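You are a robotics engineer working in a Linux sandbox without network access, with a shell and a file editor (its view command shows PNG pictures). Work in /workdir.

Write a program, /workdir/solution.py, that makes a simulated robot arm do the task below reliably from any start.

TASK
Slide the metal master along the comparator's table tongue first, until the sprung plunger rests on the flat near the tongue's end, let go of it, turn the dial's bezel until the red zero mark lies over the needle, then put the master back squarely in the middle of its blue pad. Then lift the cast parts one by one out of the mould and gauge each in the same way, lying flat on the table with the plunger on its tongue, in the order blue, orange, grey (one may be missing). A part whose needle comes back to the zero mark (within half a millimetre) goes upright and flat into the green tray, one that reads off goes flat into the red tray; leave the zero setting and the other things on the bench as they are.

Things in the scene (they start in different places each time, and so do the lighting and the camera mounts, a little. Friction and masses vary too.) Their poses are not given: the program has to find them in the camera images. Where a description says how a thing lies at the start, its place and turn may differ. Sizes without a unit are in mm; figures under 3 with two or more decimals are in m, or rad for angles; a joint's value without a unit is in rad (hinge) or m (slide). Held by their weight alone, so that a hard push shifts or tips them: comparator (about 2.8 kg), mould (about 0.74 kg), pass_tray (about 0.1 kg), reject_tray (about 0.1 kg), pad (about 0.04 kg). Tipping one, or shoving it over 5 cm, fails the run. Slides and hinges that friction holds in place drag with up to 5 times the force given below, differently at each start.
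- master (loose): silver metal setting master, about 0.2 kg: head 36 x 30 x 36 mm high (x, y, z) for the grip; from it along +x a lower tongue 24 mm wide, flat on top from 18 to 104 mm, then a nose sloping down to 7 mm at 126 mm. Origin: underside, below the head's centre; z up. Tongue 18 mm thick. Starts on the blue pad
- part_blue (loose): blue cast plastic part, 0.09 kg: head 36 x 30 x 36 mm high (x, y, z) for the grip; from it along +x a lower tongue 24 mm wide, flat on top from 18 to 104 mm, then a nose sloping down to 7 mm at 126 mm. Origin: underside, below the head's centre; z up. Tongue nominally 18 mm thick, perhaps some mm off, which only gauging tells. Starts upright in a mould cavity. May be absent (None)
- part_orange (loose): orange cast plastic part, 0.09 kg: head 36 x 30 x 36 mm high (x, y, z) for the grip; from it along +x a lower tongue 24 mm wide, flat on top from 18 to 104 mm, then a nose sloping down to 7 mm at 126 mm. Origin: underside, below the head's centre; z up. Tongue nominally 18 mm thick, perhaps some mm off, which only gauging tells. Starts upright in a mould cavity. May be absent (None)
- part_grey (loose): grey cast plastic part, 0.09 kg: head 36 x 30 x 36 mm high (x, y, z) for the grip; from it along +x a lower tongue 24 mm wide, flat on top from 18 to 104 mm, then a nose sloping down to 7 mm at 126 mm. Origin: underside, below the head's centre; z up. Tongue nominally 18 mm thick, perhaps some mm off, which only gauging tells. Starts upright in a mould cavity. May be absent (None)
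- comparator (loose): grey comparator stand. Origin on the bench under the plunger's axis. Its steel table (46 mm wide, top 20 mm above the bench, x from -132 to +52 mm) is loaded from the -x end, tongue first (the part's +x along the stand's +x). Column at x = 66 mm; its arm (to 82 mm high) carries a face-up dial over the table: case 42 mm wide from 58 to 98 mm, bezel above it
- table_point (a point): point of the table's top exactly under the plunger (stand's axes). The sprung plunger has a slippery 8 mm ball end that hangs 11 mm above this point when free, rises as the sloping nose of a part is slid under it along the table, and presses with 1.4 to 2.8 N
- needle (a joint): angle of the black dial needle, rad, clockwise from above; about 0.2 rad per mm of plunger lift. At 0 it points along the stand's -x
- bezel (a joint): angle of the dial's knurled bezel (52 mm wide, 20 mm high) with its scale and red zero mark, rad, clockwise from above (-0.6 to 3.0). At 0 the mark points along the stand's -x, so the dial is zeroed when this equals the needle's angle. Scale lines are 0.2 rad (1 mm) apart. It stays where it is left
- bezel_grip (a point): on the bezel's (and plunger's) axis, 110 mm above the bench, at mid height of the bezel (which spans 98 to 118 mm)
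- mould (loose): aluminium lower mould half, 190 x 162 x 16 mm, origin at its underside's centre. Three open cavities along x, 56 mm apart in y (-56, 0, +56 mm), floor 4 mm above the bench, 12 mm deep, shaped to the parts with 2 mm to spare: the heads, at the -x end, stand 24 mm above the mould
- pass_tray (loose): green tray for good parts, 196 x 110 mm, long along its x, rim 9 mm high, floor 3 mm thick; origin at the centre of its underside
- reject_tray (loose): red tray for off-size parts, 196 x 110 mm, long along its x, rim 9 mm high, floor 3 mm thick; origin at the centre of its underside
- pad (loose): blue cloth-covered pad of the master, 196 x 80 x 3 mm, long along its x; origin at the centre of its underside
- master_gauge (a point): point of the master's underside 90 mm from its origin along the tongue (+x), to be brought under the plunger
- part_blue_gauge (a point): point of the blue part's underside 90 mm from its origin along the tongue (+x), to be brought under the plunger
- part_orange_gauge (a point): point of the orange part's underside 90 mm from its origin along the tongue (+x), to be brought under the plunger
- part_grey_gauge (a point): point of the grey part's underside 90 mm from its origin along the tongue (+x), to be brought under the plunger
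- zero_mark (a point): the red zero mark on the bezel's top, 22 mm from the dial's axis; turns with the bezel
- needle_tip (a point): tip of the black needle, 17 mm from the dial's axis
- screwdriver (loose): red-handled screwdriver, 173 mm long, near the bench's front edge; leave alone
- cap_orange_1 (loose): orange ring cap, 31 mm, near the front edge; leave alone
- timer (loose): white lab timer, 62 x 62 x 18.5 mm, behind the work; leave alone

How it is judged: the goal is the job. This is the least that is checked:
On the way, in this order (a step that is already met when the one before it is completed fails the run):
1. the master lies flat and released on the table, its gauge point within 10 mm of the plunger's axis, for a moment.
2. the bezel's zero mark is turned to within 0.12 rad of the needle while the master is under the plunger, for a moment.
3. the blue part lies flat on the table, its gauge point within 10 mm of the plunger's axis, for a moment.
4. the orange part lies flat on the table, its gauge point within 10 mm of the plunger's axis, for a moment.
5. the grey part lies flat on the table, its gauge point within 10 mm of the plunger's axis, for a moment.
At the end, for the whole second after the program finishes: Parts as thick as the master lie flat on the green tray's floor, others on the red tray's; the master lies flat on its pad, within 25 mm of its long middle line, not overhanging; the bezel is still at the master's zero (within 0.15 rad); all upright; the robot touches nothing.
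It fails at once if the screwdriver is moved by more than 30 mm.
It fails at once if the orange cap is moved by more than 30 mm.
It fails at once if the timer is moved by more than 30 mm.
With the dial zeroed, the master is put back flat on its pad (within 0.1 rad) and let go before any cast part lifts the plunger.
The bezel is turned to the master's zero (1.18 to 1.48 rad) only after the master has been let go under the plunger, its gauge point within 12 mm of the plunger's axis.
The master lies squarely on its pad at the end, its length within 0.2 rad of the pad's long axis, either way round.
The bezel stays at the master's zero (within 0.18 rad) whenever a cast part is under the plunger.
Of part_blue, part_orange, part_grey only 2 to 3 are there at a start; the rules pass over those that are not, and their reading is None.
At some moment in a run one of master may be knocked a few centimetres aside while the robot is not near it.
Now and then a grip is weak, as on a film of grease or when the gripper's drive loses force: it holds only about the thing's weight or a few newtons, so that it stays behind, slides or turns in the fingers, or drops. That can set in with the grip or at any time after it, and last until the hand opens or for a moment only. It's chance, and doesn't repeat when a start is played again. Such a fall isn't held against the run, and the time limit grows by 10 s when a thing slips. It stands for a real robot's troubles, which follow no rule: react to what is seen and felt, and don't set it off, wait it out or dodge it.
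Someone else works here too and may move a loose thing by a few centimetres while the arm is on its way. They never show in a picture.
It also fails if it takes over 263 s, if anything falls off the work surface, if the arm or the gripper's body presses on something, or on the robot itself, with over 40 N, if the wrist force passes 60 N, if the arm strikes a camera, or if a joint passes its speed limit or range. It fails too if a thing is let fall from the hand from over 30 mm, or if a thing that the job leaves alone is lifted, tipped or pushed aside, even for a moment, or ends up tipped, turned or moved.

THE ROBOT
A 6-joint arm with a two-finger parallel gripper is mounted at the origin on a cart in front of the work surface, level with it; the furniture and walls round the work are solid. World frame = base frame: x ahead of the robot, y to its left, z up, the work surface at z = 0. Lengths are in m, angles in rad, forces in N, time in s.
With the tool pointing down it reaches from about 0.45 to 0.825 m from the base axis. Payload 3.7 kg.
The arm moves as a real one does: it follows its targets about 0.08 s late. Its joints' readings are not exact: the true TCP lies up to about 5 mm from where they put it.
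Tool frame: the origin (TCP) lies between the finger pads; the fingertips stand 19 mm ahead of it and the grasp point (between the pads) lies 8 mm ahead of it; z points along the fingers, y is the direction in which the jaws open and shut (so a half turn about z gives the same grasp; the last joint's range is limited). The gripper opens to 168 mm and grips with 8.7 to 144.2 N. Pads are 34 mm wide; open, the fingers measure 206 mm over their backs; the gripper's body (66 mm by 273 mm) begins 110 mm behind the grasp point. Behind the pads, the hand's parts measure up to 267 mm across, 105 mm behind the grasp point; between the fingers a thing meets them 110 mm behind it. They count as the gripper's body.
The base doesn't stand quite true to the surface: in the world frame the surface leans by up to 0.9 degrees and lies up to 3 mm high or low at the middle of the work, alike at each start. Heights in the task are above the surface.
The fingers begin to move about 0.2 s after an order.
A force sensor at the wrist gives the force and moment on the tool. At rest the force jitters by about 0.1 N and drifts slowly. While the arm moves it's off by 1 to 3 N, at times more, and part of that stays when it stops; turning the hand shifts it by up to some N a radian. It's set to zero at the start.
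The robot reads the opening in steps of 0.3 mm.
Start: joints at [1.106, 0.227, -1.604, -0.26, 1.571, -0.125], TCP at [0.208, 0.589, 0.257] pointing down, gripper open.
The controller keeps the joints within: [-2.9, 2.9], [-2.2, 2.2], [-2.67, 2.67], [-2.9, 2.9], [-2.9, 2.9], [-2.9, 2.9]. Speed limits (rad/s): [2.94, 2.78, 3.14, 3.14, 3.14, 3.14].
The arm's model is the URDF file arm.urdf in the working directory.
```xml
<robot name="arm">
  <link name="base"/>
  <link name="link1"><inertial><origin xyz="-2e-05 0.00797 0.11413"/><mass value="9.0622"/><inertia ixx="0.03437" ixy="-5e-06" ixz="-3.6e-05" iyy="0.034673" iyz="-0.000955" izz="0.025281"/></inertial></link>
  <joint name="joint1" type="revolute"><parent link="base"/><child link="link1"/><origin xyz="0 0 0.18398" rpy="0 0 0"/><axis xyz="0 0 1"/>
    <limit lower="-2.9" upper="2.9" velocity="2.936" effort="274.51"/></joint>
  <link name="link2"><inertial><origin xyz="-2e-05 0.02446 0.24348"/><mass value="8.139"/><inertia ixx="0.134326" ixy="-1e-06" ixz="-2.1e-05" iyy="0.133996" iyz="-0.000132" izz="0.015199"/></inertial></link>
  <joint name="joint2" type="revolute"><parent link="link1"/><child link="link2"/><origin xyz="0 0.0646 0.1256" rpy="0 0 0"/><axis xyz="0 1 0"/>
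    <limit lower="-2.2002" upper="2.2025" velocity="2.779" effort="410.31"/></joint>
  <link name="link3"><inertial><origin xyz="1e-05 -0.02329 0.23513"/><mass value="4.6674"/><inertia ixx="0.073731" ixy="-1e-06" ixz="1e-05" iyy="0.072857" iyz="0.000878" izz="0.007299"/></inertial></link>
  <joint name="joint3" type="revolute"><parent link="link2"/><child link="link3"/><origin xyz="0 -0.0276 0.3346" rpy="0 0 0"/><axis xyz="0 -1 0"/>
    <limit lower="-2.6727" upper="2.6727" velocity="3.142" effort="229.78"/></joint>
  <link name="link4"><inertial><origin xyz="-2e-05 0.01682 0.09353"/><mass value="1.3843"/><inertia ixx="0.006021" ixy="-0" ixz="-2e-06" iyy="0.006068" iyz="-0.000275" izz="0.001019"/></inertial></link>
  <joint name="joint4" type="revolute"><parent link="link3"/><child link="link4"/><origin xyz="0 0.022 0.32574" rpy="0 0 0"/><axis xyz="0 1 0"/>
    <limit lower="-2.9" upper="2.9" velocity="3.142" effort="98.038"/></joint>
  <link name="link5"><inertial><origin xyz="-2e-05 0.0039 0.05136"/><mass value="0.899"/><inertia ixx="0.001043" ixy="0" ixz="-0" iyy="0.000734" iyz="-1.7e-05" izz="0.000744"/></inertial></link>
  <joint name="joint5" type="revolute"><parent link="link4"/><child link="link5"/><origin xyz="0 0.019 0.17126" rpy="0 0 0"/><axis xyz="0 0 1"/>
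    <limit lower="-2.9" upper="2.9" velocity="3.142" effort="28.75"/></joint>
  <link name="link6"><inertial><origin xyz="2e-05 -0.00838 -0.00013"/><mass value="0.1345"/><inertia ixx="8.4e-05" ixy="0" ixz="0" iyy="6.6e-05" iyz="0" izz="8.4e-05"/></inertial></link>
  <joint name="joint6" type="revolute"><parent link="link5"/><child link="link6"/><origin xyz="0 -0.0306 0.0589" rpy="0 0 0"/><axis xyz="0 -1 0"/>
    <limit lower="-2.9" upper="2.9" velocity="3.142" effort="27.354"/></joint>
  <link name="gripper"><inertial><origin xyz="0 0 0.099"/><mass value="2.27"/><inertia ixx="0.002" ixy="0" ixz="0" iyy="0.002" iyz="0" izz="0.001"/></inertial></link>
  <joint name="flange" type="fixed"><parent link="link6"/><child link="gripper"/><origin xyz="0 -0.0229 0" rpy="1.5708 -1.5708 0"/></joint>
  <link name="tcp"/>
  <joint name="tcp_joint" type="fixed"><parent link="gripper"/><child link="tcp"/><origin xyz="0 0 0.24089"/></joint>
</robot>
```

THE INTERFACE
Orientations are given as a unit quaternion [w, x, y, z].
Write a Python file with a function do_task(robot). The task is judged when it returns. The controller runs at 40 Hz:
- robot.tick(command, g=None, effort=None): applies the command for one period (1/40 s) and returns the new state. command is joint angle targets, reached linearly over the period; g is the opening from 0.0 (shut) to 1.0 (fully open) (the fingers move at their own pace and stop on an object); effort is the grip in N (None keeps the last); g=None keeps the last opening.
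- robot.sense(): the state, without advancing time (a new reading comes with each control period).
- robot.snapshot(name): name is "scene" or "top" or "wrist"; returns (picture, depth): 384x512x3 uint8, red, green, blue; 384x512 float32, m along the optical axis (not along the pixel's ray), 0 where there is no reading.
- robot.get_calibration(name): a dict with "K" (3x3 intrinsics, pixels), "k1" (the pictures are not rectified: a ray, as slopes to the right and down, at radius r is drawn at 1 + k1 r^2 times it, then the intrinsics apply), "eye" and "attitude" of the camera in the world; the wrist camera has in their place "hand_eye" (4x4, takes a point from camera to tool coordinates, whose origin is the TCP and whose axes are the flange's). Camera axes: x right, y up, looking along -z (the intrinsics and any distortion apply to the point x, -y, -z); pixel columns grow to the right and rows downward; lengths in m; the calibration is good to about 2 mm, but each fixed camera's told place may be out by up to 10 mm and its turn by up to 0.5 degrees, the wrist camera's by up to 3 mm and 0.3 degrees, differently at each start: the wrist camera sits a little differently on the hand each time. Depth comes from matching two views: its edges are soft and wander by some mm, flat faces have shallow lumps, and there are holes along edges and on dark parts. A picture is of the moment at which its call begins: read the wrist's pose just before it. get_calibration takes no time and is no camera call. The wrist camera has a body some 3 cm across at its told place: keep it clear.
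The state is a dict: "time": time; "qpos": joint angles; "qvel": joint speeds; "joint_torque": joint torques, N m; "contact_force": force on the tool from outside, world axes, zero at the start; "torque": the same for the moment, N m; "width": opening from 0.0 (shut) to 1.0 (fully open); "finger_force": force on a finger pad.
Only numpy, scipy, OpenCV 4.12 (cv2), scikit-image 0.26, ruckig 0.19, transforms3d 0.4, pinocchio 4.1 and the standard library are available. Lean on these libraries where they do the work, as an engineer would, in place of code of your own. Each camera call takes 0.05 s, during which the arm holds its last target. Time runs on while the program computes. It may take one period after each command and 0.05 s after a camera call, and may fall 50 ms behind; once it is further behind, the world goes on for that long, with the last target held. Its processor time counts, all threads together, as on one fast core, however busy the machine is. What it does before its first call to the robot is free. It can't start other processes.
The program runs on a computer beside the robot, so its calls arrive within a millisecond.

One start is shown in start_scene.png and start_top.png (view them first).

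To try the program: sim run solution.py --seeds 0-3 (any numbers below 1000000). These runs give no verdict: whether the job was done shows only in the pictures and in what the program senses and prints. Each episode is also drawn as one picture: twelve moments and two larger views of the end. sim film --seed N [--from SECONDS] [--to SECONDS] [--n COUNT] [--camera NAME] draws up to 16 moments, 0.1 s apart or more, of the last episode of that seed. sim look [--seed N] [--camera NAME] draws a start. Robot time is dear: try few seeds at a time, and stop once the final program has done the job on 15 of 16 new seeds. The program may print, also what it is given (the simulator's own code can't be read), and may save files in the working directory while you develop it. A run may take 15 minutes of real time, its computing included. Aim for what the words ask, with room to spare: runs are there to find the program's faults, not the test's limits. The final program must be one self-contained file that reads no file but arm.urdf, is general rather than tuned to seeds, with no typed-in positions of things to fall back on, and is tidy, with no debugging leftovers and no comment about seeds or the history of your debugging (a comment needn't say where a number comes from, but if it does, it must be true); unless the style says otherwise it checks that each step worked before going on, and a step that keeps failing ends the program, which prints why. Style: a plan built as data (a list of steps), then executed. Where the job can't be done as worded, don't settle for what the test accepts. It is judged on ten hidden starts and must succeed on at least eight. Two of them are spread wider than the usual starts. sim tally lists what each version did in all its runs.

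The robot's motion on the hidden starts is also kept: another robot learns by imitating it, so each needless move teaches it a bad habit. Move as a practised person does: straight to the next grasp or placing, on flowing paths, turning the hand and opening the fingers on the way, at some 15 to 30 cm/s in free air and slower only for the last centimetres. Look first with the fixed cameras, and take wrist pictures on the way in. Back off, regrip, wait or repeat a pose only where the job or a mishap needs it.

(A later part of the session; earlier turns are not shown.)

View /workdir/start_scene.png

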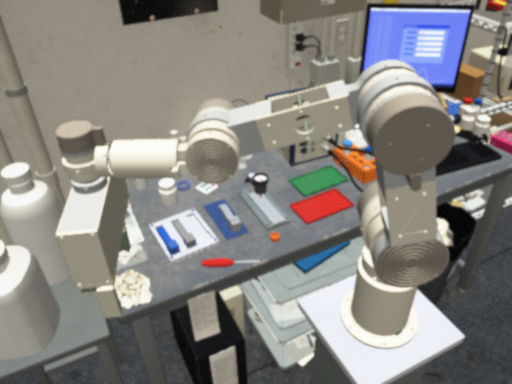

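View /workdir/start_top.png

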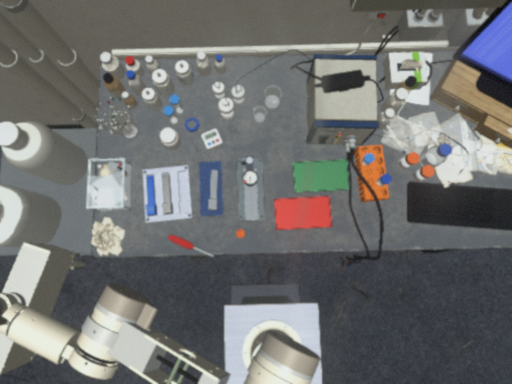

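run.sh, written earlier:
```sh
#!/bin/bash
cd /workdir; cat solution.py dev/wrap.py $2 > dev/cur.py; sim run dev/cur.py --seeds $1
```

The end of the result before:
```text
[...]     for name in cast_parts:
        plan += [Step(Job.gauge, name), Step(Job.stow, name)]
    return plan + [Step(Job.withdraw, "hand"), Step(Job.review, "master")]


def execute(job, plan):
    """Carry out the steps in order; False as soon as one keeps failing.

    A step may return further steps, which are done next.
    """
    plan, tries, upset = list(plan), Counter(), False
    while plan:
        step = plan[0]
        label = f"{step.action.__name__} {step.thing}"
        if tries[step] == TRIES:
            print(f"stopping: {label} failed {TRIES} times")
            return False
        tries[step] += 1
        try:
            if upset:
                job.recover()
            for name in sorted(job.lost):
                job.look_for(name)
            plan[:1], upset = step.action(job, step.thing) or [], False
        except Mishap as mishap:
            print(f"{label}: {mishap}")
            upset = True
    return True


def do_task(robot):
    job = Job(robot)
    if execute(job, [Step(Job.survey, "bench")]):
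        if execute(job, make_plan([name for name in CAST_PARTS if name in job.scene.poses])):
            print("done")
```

```bash
cd /workdir && cat > dev/e.py <<'E'
from ed import Ed
with Ed() as rep:
    rep('''        if not self.is_round(scene.as_gripped(name), grip):
''','''        def room():
            return Obstacles(scene).room(grasp(), grip.opening)

        if not self.is_round(scene.as_gripped(name), grip):
            least = min(room() - MM, 0.5 * MM)
''')
    rep("Obstacles(scene).room(grasp(), grip.opening) < 0.5 * MM:","room() < least:")
    rep('''    def survey(self, _):
''','''    def survey(self, _):
        """Find everything from overhead, before the arm moves."""
''')
    rep('''    def pick(self, name, grip):
''','''    def pick(self, name, grip):
        """Take hold of a part, unless it is in the hand already."""
''')
    rep('''    def grounded(self):
''','''    def grounded(self):
        """Whether the held part can be let go without moving across."""
''')
    rep('''    def route(self, target, opening):
''','''    def route(self, target, opening):
        """Moves to a pose that keep the hand, and a held part, clear of everything."""
''')
    rep('''            scene.track(view, tray, reach=12 * MM)
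''','''            scene.track(view, tray, reach=12 * MM)      # seen now, it needs no picture on the way
''')
    rep('''    def react(self, force):
''','''    def react(self, force):
        """Give way where contact is meant; back off from a bump; notice a failing grip."""
''')
    rep('''SLIDE = Pace''','''SLIDE = Pace''')
E
python dev/e.py; awk 'length>120' solution.py; python -m py_compile solution.py && sim run solution.py --seeds 118-121 && sim run solution.py --seeds 122-125; python dev/ends.py 118 119 120 121 122 123 124 125
```

View /workdir/o.png

```text
seed 118: ran (46.22 s, 0.07 s of it while the program computed)
  peaks (forces smoothed over 0.04 s; joint_speed as a share of its limit): {'wrist_N': 7.93, 'joint_speed': 0.86}; upsets: ['comparator was moved 15 mm at 2.3 s']
  printed:
    dial zeroed at 1.32 rad, needle at 1.33 rad
    blue reads -0.09 mm: green tray
    orange reads +3.90 mm: red tray
    grey reads -0.09 mm: green tray
    done
seed 119: ran (56.24 s, 0.09 s of it while the program computed)
  peaks (forces smoothed over 0.04 s; joint_speed as a share of its limit): {'wrist_N': 19.25, 'joint_speed': 0.65}; upsets: ['comparator was moved 27 mm at 2.6 s', 'master knocked at 29.1 s']
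  printed:
    dial zeroed at 1.32 rad, needle at 1.33 rad
    blue reads -0.09 mm: green tray
    orange reads +3.91 mm: red tray
    gauge grey: the grip gave way
    grey reads -0.09 mm: green tray
    the master has been knocked aside
    done
seed 120: ran (38.13 s, 0.06 s of it while the program computed)
  peaks (forces smoothed over 0.04 s; joint_speed as a share of its limit): {'wrist_N': 6.87, 'joint_speed': 0.6}
  printed:
    dial zeroed at 1.32 rad, needle at 1.33 rad
    blue reads -0.06 mm: green tray
    grey reads -0.06 mm: green tray
    done
seed 121: ran (46.05 s, 0.05 s of it while the program computed)
  peaks (forces smoothed over 0.04 s; joint_speed as a share of its limit): {'wrist_N': 6.74, 'joint_speed': 0.79}; upsets: ['comparator was moved 15 mm at 2.4 s', 'master knocked at 37.3 s']
  printed:
    dial zeroed at 1.32 rad, needle at 1.33 rad
    orange reads +3.91 mm: red tray
    stow orange: the grip gave way
    grey reads -0.08 mm: green tray
    the master has been knocked aside
    done
seed 118 drawn, picture: /workdir/pics/film_87_118.png
seed 119 drawn, picture: /workdir/pics/film_87_119.png
seed 120 drawn, picture: /workdir/pics/film_87_120.png
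seed 121 drawn, picture: /workdir/pics/film_87_121.png
4 run
seed 122: ran (44.85 s, 0.17 s of it while the program computed)
  peaks (forces smoothed over 0.04 s; joint_speed as a share of its limit): {'wrist_N': 19.1, 'joint_speed': 0.66}; upsets: ['comparator was moved 25 mm at 4.3 s']
  printed:
    dial zeroed at 1.33 rad, needle at 1.33 rad
    orange reads +3.90 mm: red tray
    stow orange: the grip gave way
    stow orange: the grip gave way
    grey reads -0.10 mm: green tray
    done
seed 123: ran (53.72 s, 0.34 s of it while the program computed)
  peaks (forces smoothed over 0.04 s; joint_speed as a share of its limit): {'wrist_N': 17.21, 'joint_speed': 0.62}; upsets: ['comparator was moved 18 mm at 2.2 s', 'master knocked at 44.3 s']
  printed:
    dial zeroed at 1.33 rad, needle at 1.33 rad
    blue reads -0.12 mm: green tray
    stow blue: the grip gave way
    gauge orange: the grip gave way
    gauge orange: the orange part slipped in the fingers
    gauge orange: the orange part slipped in the fingers
    gauge orange: the orange part slipped in the fingers
    gauge orange: the fingers closed to 19 mm with 45 N
    gauge orange: orange is nowhere to be seen lying upright
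    stopping: gauge orange failed 6 times
seed 124: ran (39.45 s, 0.17 s of it while the program computed)
  peaks (forces smoothed over 0.04 s; joint_speed as a share of its limit): {'wrist_N': 7.22, 'joint_speed': 0.56}
  printed:
    dial zeroed at 1.33 rad, needle at 1.33 rad
    blue reads -0.12 mm: green tray
    orange reads +3.87 mm: red tray
    done
seed 125: ran (37.66 s, 0.11 s of it while the program computed)
  peaks (forces smoothed over 0.04 s; joint_speed as a share of its limit): {'wrist_N': 6.72, 'joint_speed': 0.6}; upsets: ['comparator was moved 32 mm at 2.4 s']
  printed:
    dial zeroed at 1.31 rad, needle at 1.32 rad
    orange reads +3.92 mm: red tray
    grey reads -0.07 mm: green tray
    stow grey: the grip gave way
    done
seed 122 drawn, picture: /workdir/pics/film_91_122.png
seed 123 drawn, picture: /workdir/pics/film_91_123.png
seed 124 drawn, picture: /workdir/pics/film_91_124.png
seed 125 drawn, picture: /workdir/pics/film_91_125.png
4 run
```

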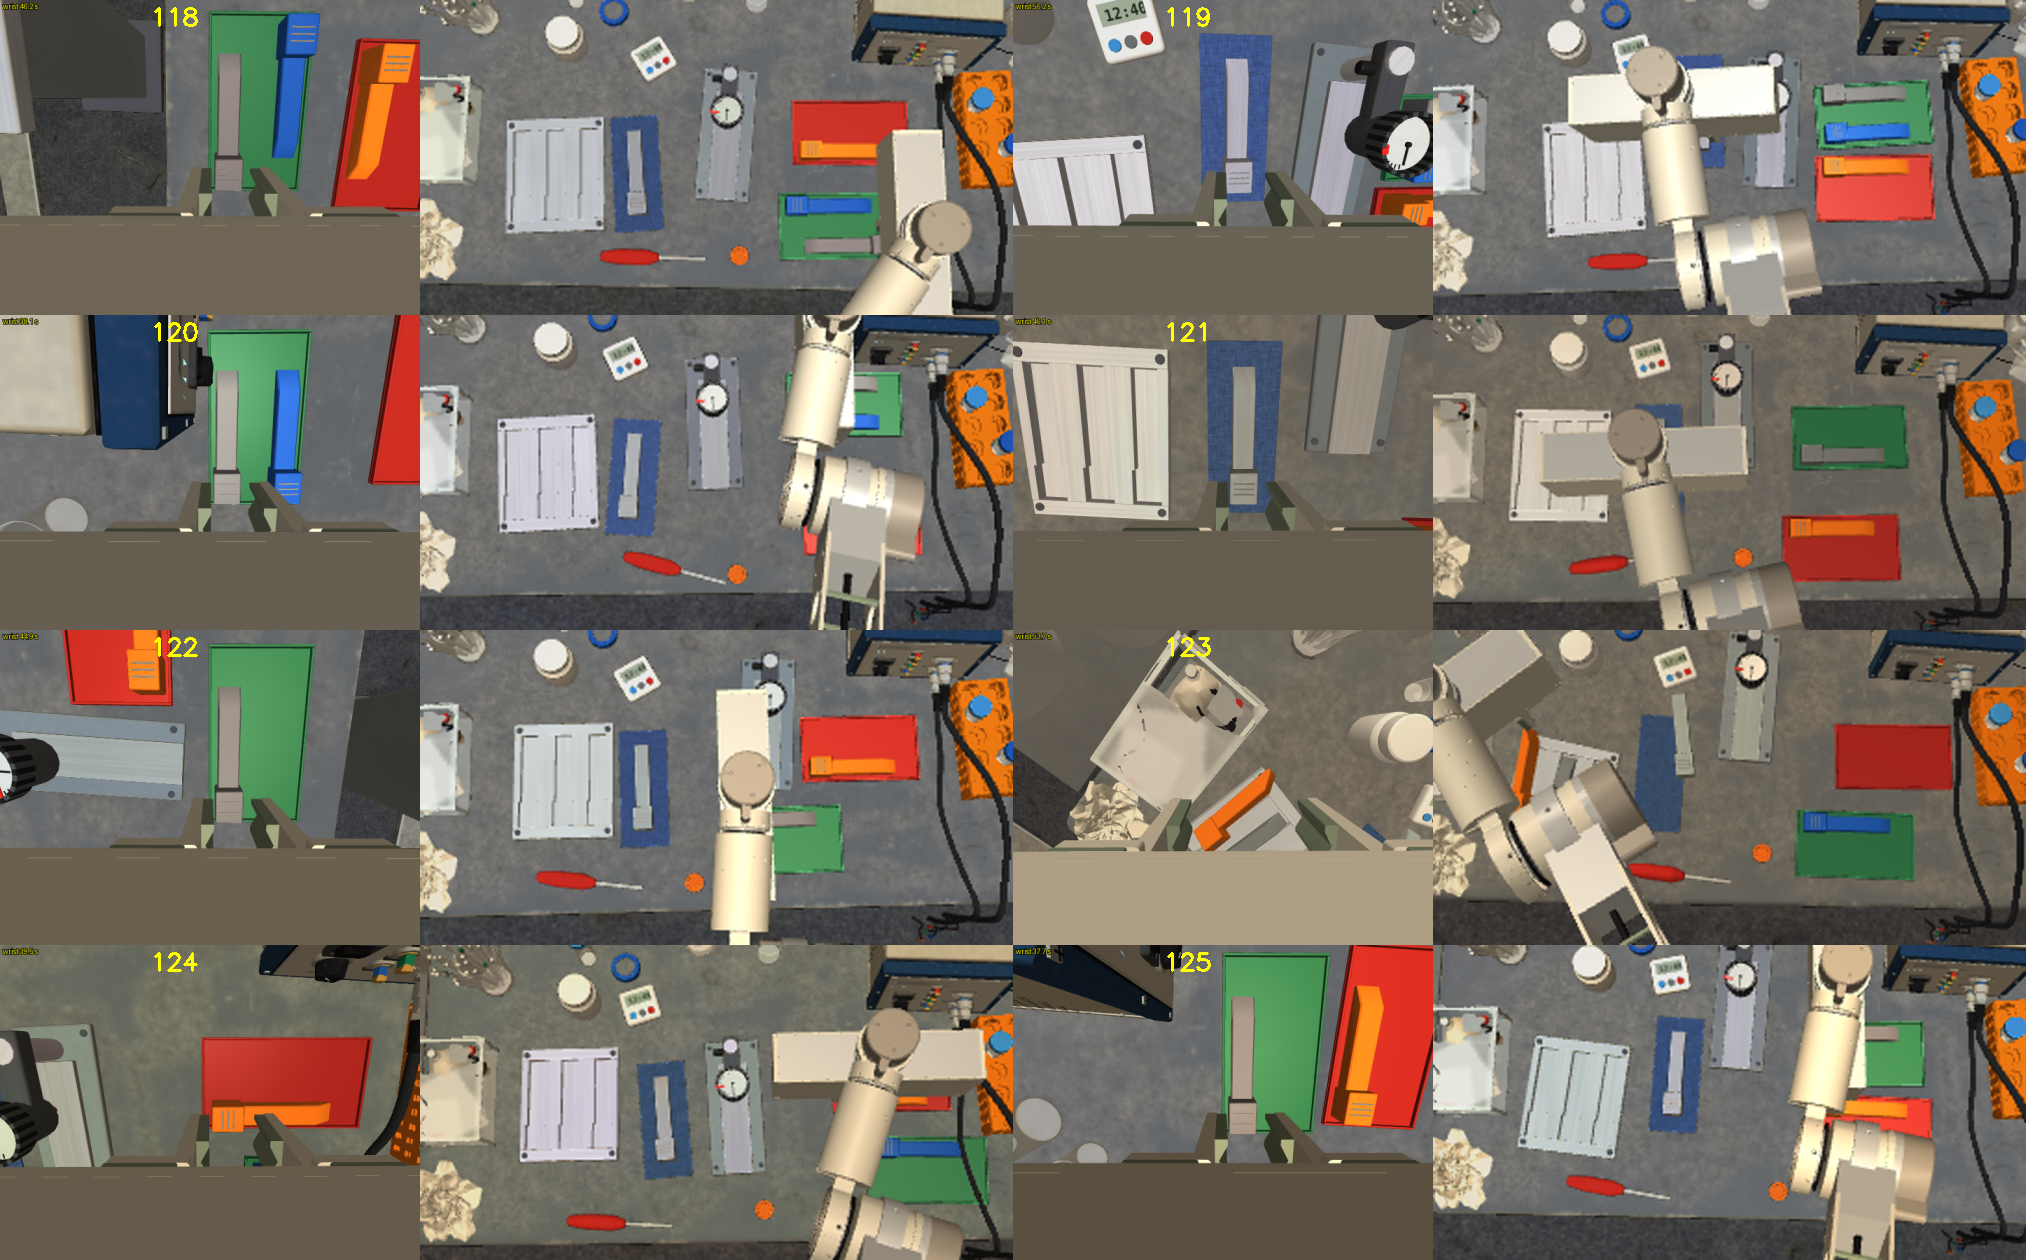

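```bash
cd /workdir && sim film --seed 123 --from 27 --to 36 --n 16 --camera wrist; sim film --seed 123 --from 36 --to 46 --n 16 --camera wrist; sim tally | tail -1
```

View /workdir/pics/part_7_123.png

View /workdir/pics/part_8_123.png

```text
picture: /workdir/pics/part_7_123.png
picture: /workdir/pics/part_8_123.png
version 22, solution.py as it stands: 8 runs, on seeds 118-125; peak wrist force 19 N, highest fall 1 mm, largest shift of a thing to be left alone 3 mm
```

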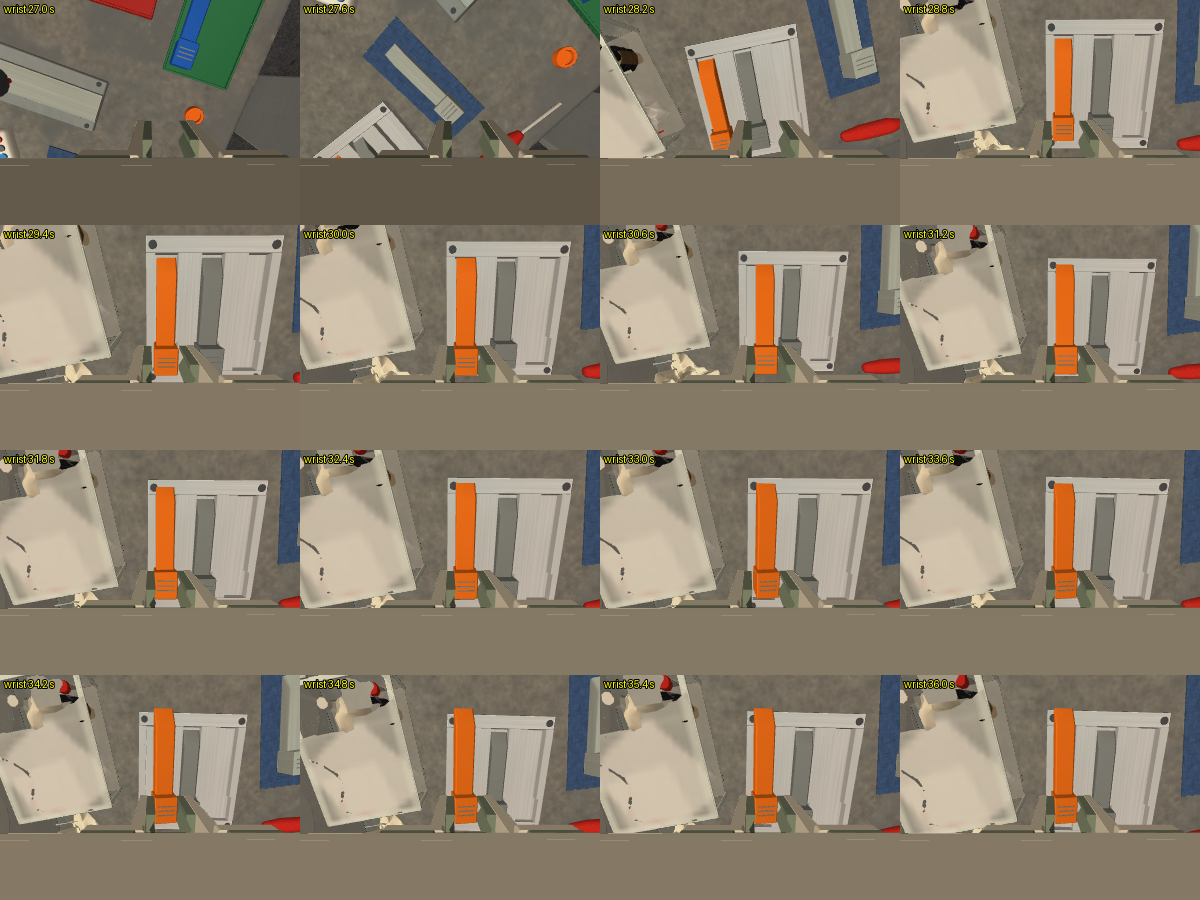

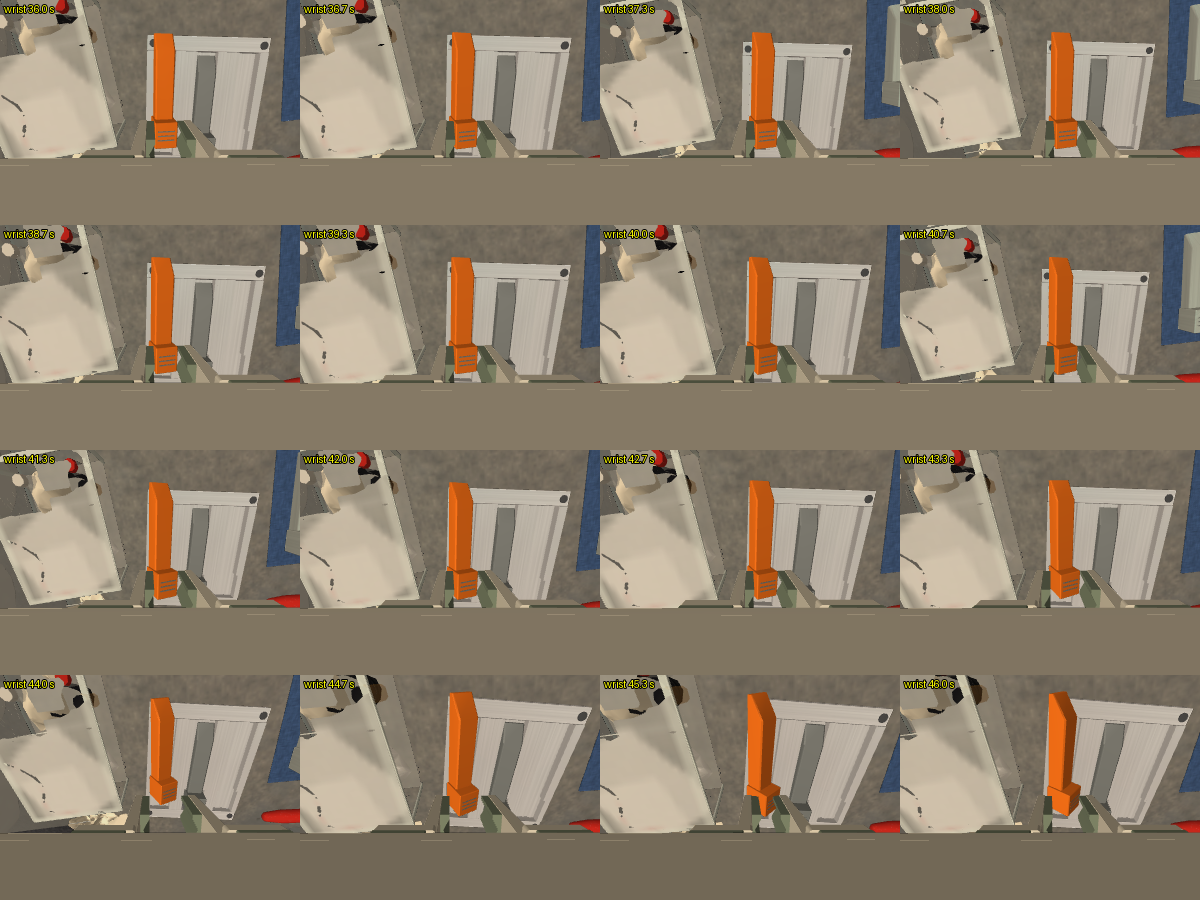

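```bash
cd /workdir && cat > dev/e.py <<'E'
from ed import Ed
with Ed() as rep:
    rep("TRIES = 6","TRIES = 8")
    rep("SHOULDER_OFFSET =","JOINT_SPEED, WRIST_SPEED = 2.2, 1.8      # rad/s: never exceeded; planned for the last joint\nSHOULDER_OFFSET =")
    rep('''        self.q = q
        self.state = self.robot.tick(q, self.opening / STROKE, self.effort)
''','''        self.q = self.q + (q - self.q) / max(np.abs(q - self.q).max() / (JOINT_SPEED * DT), 1)
        self.state = self.robot.tick(self.q, self.opening / STROKE, self.effort)
''')
    rep('''    times = np.linspace(0, across.duration, 60)
''','''    wrist = np.interp(across.curve, done, paths[best, :, 3] - arm_heading(*paths[best, :, :2].T))
    across.duration = max(across.duration, np.abs(np.diff(wrist)).max() * len(wrist) / WRIST_SPEED)
    times = np.linspace(0, across.duration, 60)
''')
    rep.between("    def as_gripped","    def solid(",'''    def as_gripped(self, name):
        """A part's pose in the closed fingers, which square it if it lies just a little canted."""
        roll = np.arctan2(*(inv(self.bench) @ self.poses[name])[2, 1:3])
        if abs(roll) > 0.12:
            return self.poses[name]
        return self.poses[name] @ frame(z=26 * MM, roll=-roll) @ frame(z=-26 * MM)

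''')
    rep('''    def descend(self, pose, snug=False):''','''    def descend(self, pose, up=(0, 0, 1), snug=False):''')
    rep("        arm.glide(frame(z=height) @ pose, FREE)\n","        arm.glide(frame(*np.multiply(up, height / up[2])) @ pose, FREE)\n")
    rep('''        def grasp():
            return scene.as_gripped(name) @ grip.hand
''','''        def grasp(above=0.0):
            return scene.as_gripped(name) @ frame(z=above) @ grip.hand
''')
    rep("lambda: frame(z=HEAD_TOP + 18 * MM - grip.tips) @ grasp(), name","lambda: grasp(HEAD_TOP + 18 * MM - grip.tips), name")
    rep("self.descend(grasp())","self.descend(grasp(), up=scene.as_gripped(name)[:3, 2])")
    rep('''        self.dial = None                   # latest''','''        self.regrips = Counter()
        self.dial = None                   # latest''')
    rep('''        if agreement < 0.55 or abs(shifted[2, 0]) > 0.04 or not''','''        droop = abs(shifted[2, 0]) / (1 + self.regrips[self.held])      # a regrip may start less true
        if agreement < 0.55 or droop > 0.04 or not''')
    rep.between("    def put_down(self):","            with suppress(Mishap):\n                arm.glide(frame(z=max",'''    def put_down(self):
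        """Set the held part down where it was picked or on the nearest clear ground, and let go."""
        arm, scene, name = self.arm, self.scene, self.held
        arm.gripping = False
        rested = scene.poses[name]
        if arm.width > 10 * MM and not self.along_table(arm.aim @ self.in_hand):
            target = self.picked_at if self.over_pick() else self.clear_ground()
''')
    rep('''        if near:
            scene.poses[name] = rested
        self.lost.add(name)
''','''        if self.over_pick():
            scene.poses[name] = rested
        self.regrips[name] += 1
        self.lost.add(name)
''')
    rep.between("    def flat_places","    def clear_ground",'''    def resting_places(self, obstacles):
        """Poses of the hand that would lay the held part flat, nearest first: back where it was
        picked, or on level ground, facing as now or along a fixture."""
        arm, scene = self.arm, self.scene
        local = inv(scene.bench) @ arm.aim @ self.in_hand
        mould = scene.solid("mould") + (0, 0, 0.1)      # its cavities would tip the part
        heights = HeightMap((apply(inv(scene.bench), np.vstack([obstacles.things, scene.clutter, mould])), 6 * MM))
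        shifts = grid(0.2, 6 * MM).reshape(-1, 2)
        places = [(0.5 * norm(arm.goal[:2] - self.picked_at[:2, 3]), None, None)]
        for turn in [0] + [wrap(2 * (yaw_of(scene.poses[name]) - yaw_of(local))) / 2 for name in FACES]:
            turned = frame(*local[:2, 3], 0, yaw_of(local) + turn)
            x, y = (apply(turned, slab(-18, 126, 15, 0, 10))[:, :2] + shifts[:, None]).T
            under = heights.at(x, y)
            flat = (np.ptp(under, axis=0) < 4.5 * MM) & (under.max(axis=0) < 22 * MM)
            flat &= x.min(axis=0) > scene.front_edge + 15 * MM
            places += [(norm(shift) + 0.06 * abs(turn), (*shift, z), turned)
                       for shift, z in zip(shifts[flat], np.median(under[:, flat], axis=0))]
        for _, shift, turned in sorted(places, key=lambda place: place[0]):
            yield self.holding(scene.bench @ frame(*shift) @ turned) if shift else self.picked_at

''')
    rep('''        for hand in map(self.holding, self.flat_places(obstacles)):
            if reachable(hand) and obstacles.room(hand, opening) > AMPLE_ROOM:
''','''        for hand in self.resting_places(obstacles):
            if hand is self.picked_at or reachable(hand) and obstacles.room(hand, opening) > AMPLE_ROOM:
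''')
E
python dev/e.py; awk 'length>120' solution.py
cat > dev/weak.py <<'E'
_st=dict(rng=None,t=None,done=set(),on=0,dur=0)
_ch=Job.check_hold
def _chk(s,v,h):
    if _st['on']: _st['on']=0;raise Mishap('forced slip')
    _ch(s,v,h)
Job.check_hold=_chk
def _FAULT(r,g,effort):
    j=r.job;t=r.last['time']
    if _st['rng'] is None:_st['rng']=np.random.default_rng(int(r.get_calibration('top')['eye'][0]*1e6))
    if j and j.held and j.arm.gripping:
        key=(j.held,j.held in j.homes and (j.held!='master' or j.dial is not None))
        if key not in _st['done']:
            _st['done'].add(key);_st['t']=t+(_st['rng'].uniform(1.1,2.2) if key[1] else _st['rng'].uniform(.6,1.7 if j.held!='master' else 1.1))
        if _st['t'] and t>_st['t']:
            print('  INJECT',j.held,j.arm.pose[:3,3].round(3));_st['on']=1;_st['t']=None;return g,8.7
    return g,effort
E
dev/run.sh 123,118,105 dev/weak.py
```

```text
seed 123: ran (85.86 s, 0.28 s of it while the program computed)
  peaks (forces smoothed over 0.04 s; joint_speed as a share of its limit): {'wrist_N': 14.77, 'joint_speed': 0.57}; upsets: ['comparator was moved 18 mm at 2.2 s', 'master knocked at 44.9 s']
  printed:
      4.51   INJECT master [0.508 0.113 0.074]
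      4.53 gauge master: the grip gave way
      4.78   hold [ 0.97  0.24  0.04 -0.49 -0.    0.   -0.99]
     15.96 dial zeroed at 1.32 rad, needle at 1.34 rad
     19.28   INJECT master [0.523 0.104 0.074]
     19.31 stow master: the grip gave way
     19.56   hold [ 0.95  0.3   0.37 -0.42  0.   -0.   -5.96]
     26.96   INJECT blue [0.433 0.314 0.085]
     26.98 gauge blue: the grip gave way
     27.23   hold [ 0.93  0.07  0.12 -0.71 -0.    0.   -0.09]
     30.31   grip blue [0.    0.016 0.    0.035]
     34.06 blue reads -0.08 mm: green tray
     34.58 stow blue: the grip gave way
     35.66   INJECT blue [0.599 0.064 0.059]
     35.68 stow blue: the grip gave way
     35.93   hold [ 0.94  2.56 -0.06 -0.08 -0.   -0.    5.2 ]
     44.03   INJECT orange [0.454 0.415 0.093]
     44.06 gauge orange: the grip gave way
     44.31   hold [ 0.97  0.04  0.22 -0.6  -0.   -0.   -1.27]
     51.66 orange reads +3.92 mm: red tray
     53.61   INJECT orange [ 0.536 -0.019  0.072]
     53.63 stow orange: the grip gave way
     53.88   hold [ 0.95  0.28  0.21 -0.11 -0.    0.    0.35]
     62.88   INJECT grey [0.442 0.367 0.08 ]
     62.91 gauge grey: the grip gave way
     63.16   hold [ 0.93  0.34  0.05 -0.5   0.   -0.    0.95]
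     70.16 grey reads -0.08 mm: green tray
     72.48   INJECT grey [ 0.432 -0.108  0.099]
     72.51 stow grey: the grip gave way
     72.76   hold [ 0.93  0.19  0.29 -0.09 -0.    0.   -2.24]
     78.66 the master has been knocked aside
     84.46 done
    log 3131_902
    {'master': 18.7, 'blue': 17.8, 'orange': 21.9, 'grey': 17.9}
    hold min agree 0.93 max dev [2.8 0.4 2.  0.  0.  6. ]
seed 118: ran (23.49 s, 0.22 s of it while the program computed)
  peaks (forces smoothed over 0.04 s; joint_speed as a share of its limit): {'wrist_N': 19.61, 'joint_speed': 0.36}; upsets: ['comparator was moved 15 mm at 2.4 s']
  printed:
      4.47   INJECT master [0.454 0.122 0.075]
      4.49 gauge master: the grip gave way
      4.74   hold [ 9.400e-01 -1.440e+00  6.000e-01 -1.000e+00  6.000e-02  6.385e+01
     -1.007e+01]
     14.94 dial zeroed at 1.32 rad, needle at 1.33 rad
     18.64   INJECT master [0.442 0.194 0.062]
     18.67 stow master: the grip gave way
     18.92   hold [ 0.94  0.68  0.59 -0.69 -0.    0.   -9.33]
     20.57 stow master: the hand has no room or reach to move the master part
     20.87 stow master: the hand has no room or reach to move the master part
     21.12 stow master: the hand has no room or reach to move the master part
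     21.37 stow master: the hand has no room or reach to move the master part
     21.62 stow master: the hand has no room or reach to move the master part
     21.87 stow master: the hand has no room or reach to move the master part
     22.12 stow master: the hand has no room or reach to move the master part
     22.12 stopping: stow master failed 8 times
    log 3261_814
    {'master': 17.4, 'blue': 18.0, 'orange': 18.0, 'grey': 18.0}
    hold min agree 0.94 max dev [ 1.4  0.7  1.   0.1 63.8 16.8]
seed 105: ran (90.72 s, 0.35 s of it while the program computed)
  peaks (forces smoothed over 0.04 s; joint_speed as a share of its limit): {'wrist_N': 21.45, 'joint_speed': 0.46}; upsets: ['comparator was moved 29 mm at 4.2 s', 'master knocked at 44.3 s']
  printed:
      4.43   INJECT master [0.462 0.083 0.074]
      4.46 gauge master: the grip gave way
      4.71   hold [ 0.95 -1.54  0.73 -1.16  0.24 72.75 -2.02]
      7.43   grip master [0.    0.016 0.08  0.042]
      7.98 gauge master: the grip gave way
     18.21 dial zeroed at 1.32 rad, needle at 1.33 rad
     22.31   INJECT master [0.431 0.189 0.054]
     22.33 stow master: the grip gave way
     22.58   hold [ 0.94  0.29  0.64 -0.51 -0.   -0.   -1.22]
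     29.06   INJECT blue [0.501 0.334 0.098]
     29.08 gauge blue: the grip gave way
     29.33   hold [ 0.92  0.21  0.93 -0.45 -0.   -0.   -4.52]
     36.68 blue reads -0.06 mm: green tray
     38.33   INJECT blue [0.481 0.006 0.076]
     38.36 stow blue: the grip gave way
     38.61   hold [ 0.93  0.65  0.94  0.62  0.    0.   -3.54]
     48.73   INJECT orange [0.496 0.225 0.097]
     48.76 gauge orange: the grip gave way
     49.01   hold [ 0.93  0.05  0.27 -0.55  0.   -0.    0.67]
     55.10 orange reads +3.94 mm: red tray
     56.73   INJECT orange [0.498 0.021 0.084]
     56.75 stow orange: the grip gave way
     57.00   hold [ 0.93  0.44  0.88  0.1   0.   -0.   -2.04]
     67.85   INJECT grey [0.504 0.091 0.075]
     67.88 gauge grey: the grip gave way
     68.12   hold [ 0.97 -0.02  0.72 -0.72  0.   -0.   -4.95]
     73.62 grey reads -0.06 mm: green tray
     73.62   grip grey [0.    0.016 0.08  0.042]
     76.58   INJECT grey [0.479 0.023 0.096]
     76.60 stow grey: the grip gave way
     76.85   hold [ 0.9   0.55  0.64 -0.4   0.    0.   -4.23]
     79.92   grip grey [0.    0.016 0.08  0.042]
     83.55 the master has been knocked aside
     83.55   grip master [0.    0.022 0.4   0.042]
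     89.28 done
    log 3216_1032
    {'master': 17.7, 'blue': 18.0, 'orange': 21.9, 'grey': 18.0}
    hold min agree 0.90 max dev [ 1.5  0.9  1.4  0.2 72.8  8.1]
seed 105 drawn, picture: /workdir/pics/film_94_105.png
seed 118 drawn, picture: /workdir/pics/film_94_118.png
seed 123 drawn, picture: /workdir/pics/film_94_123.png
3 run
```

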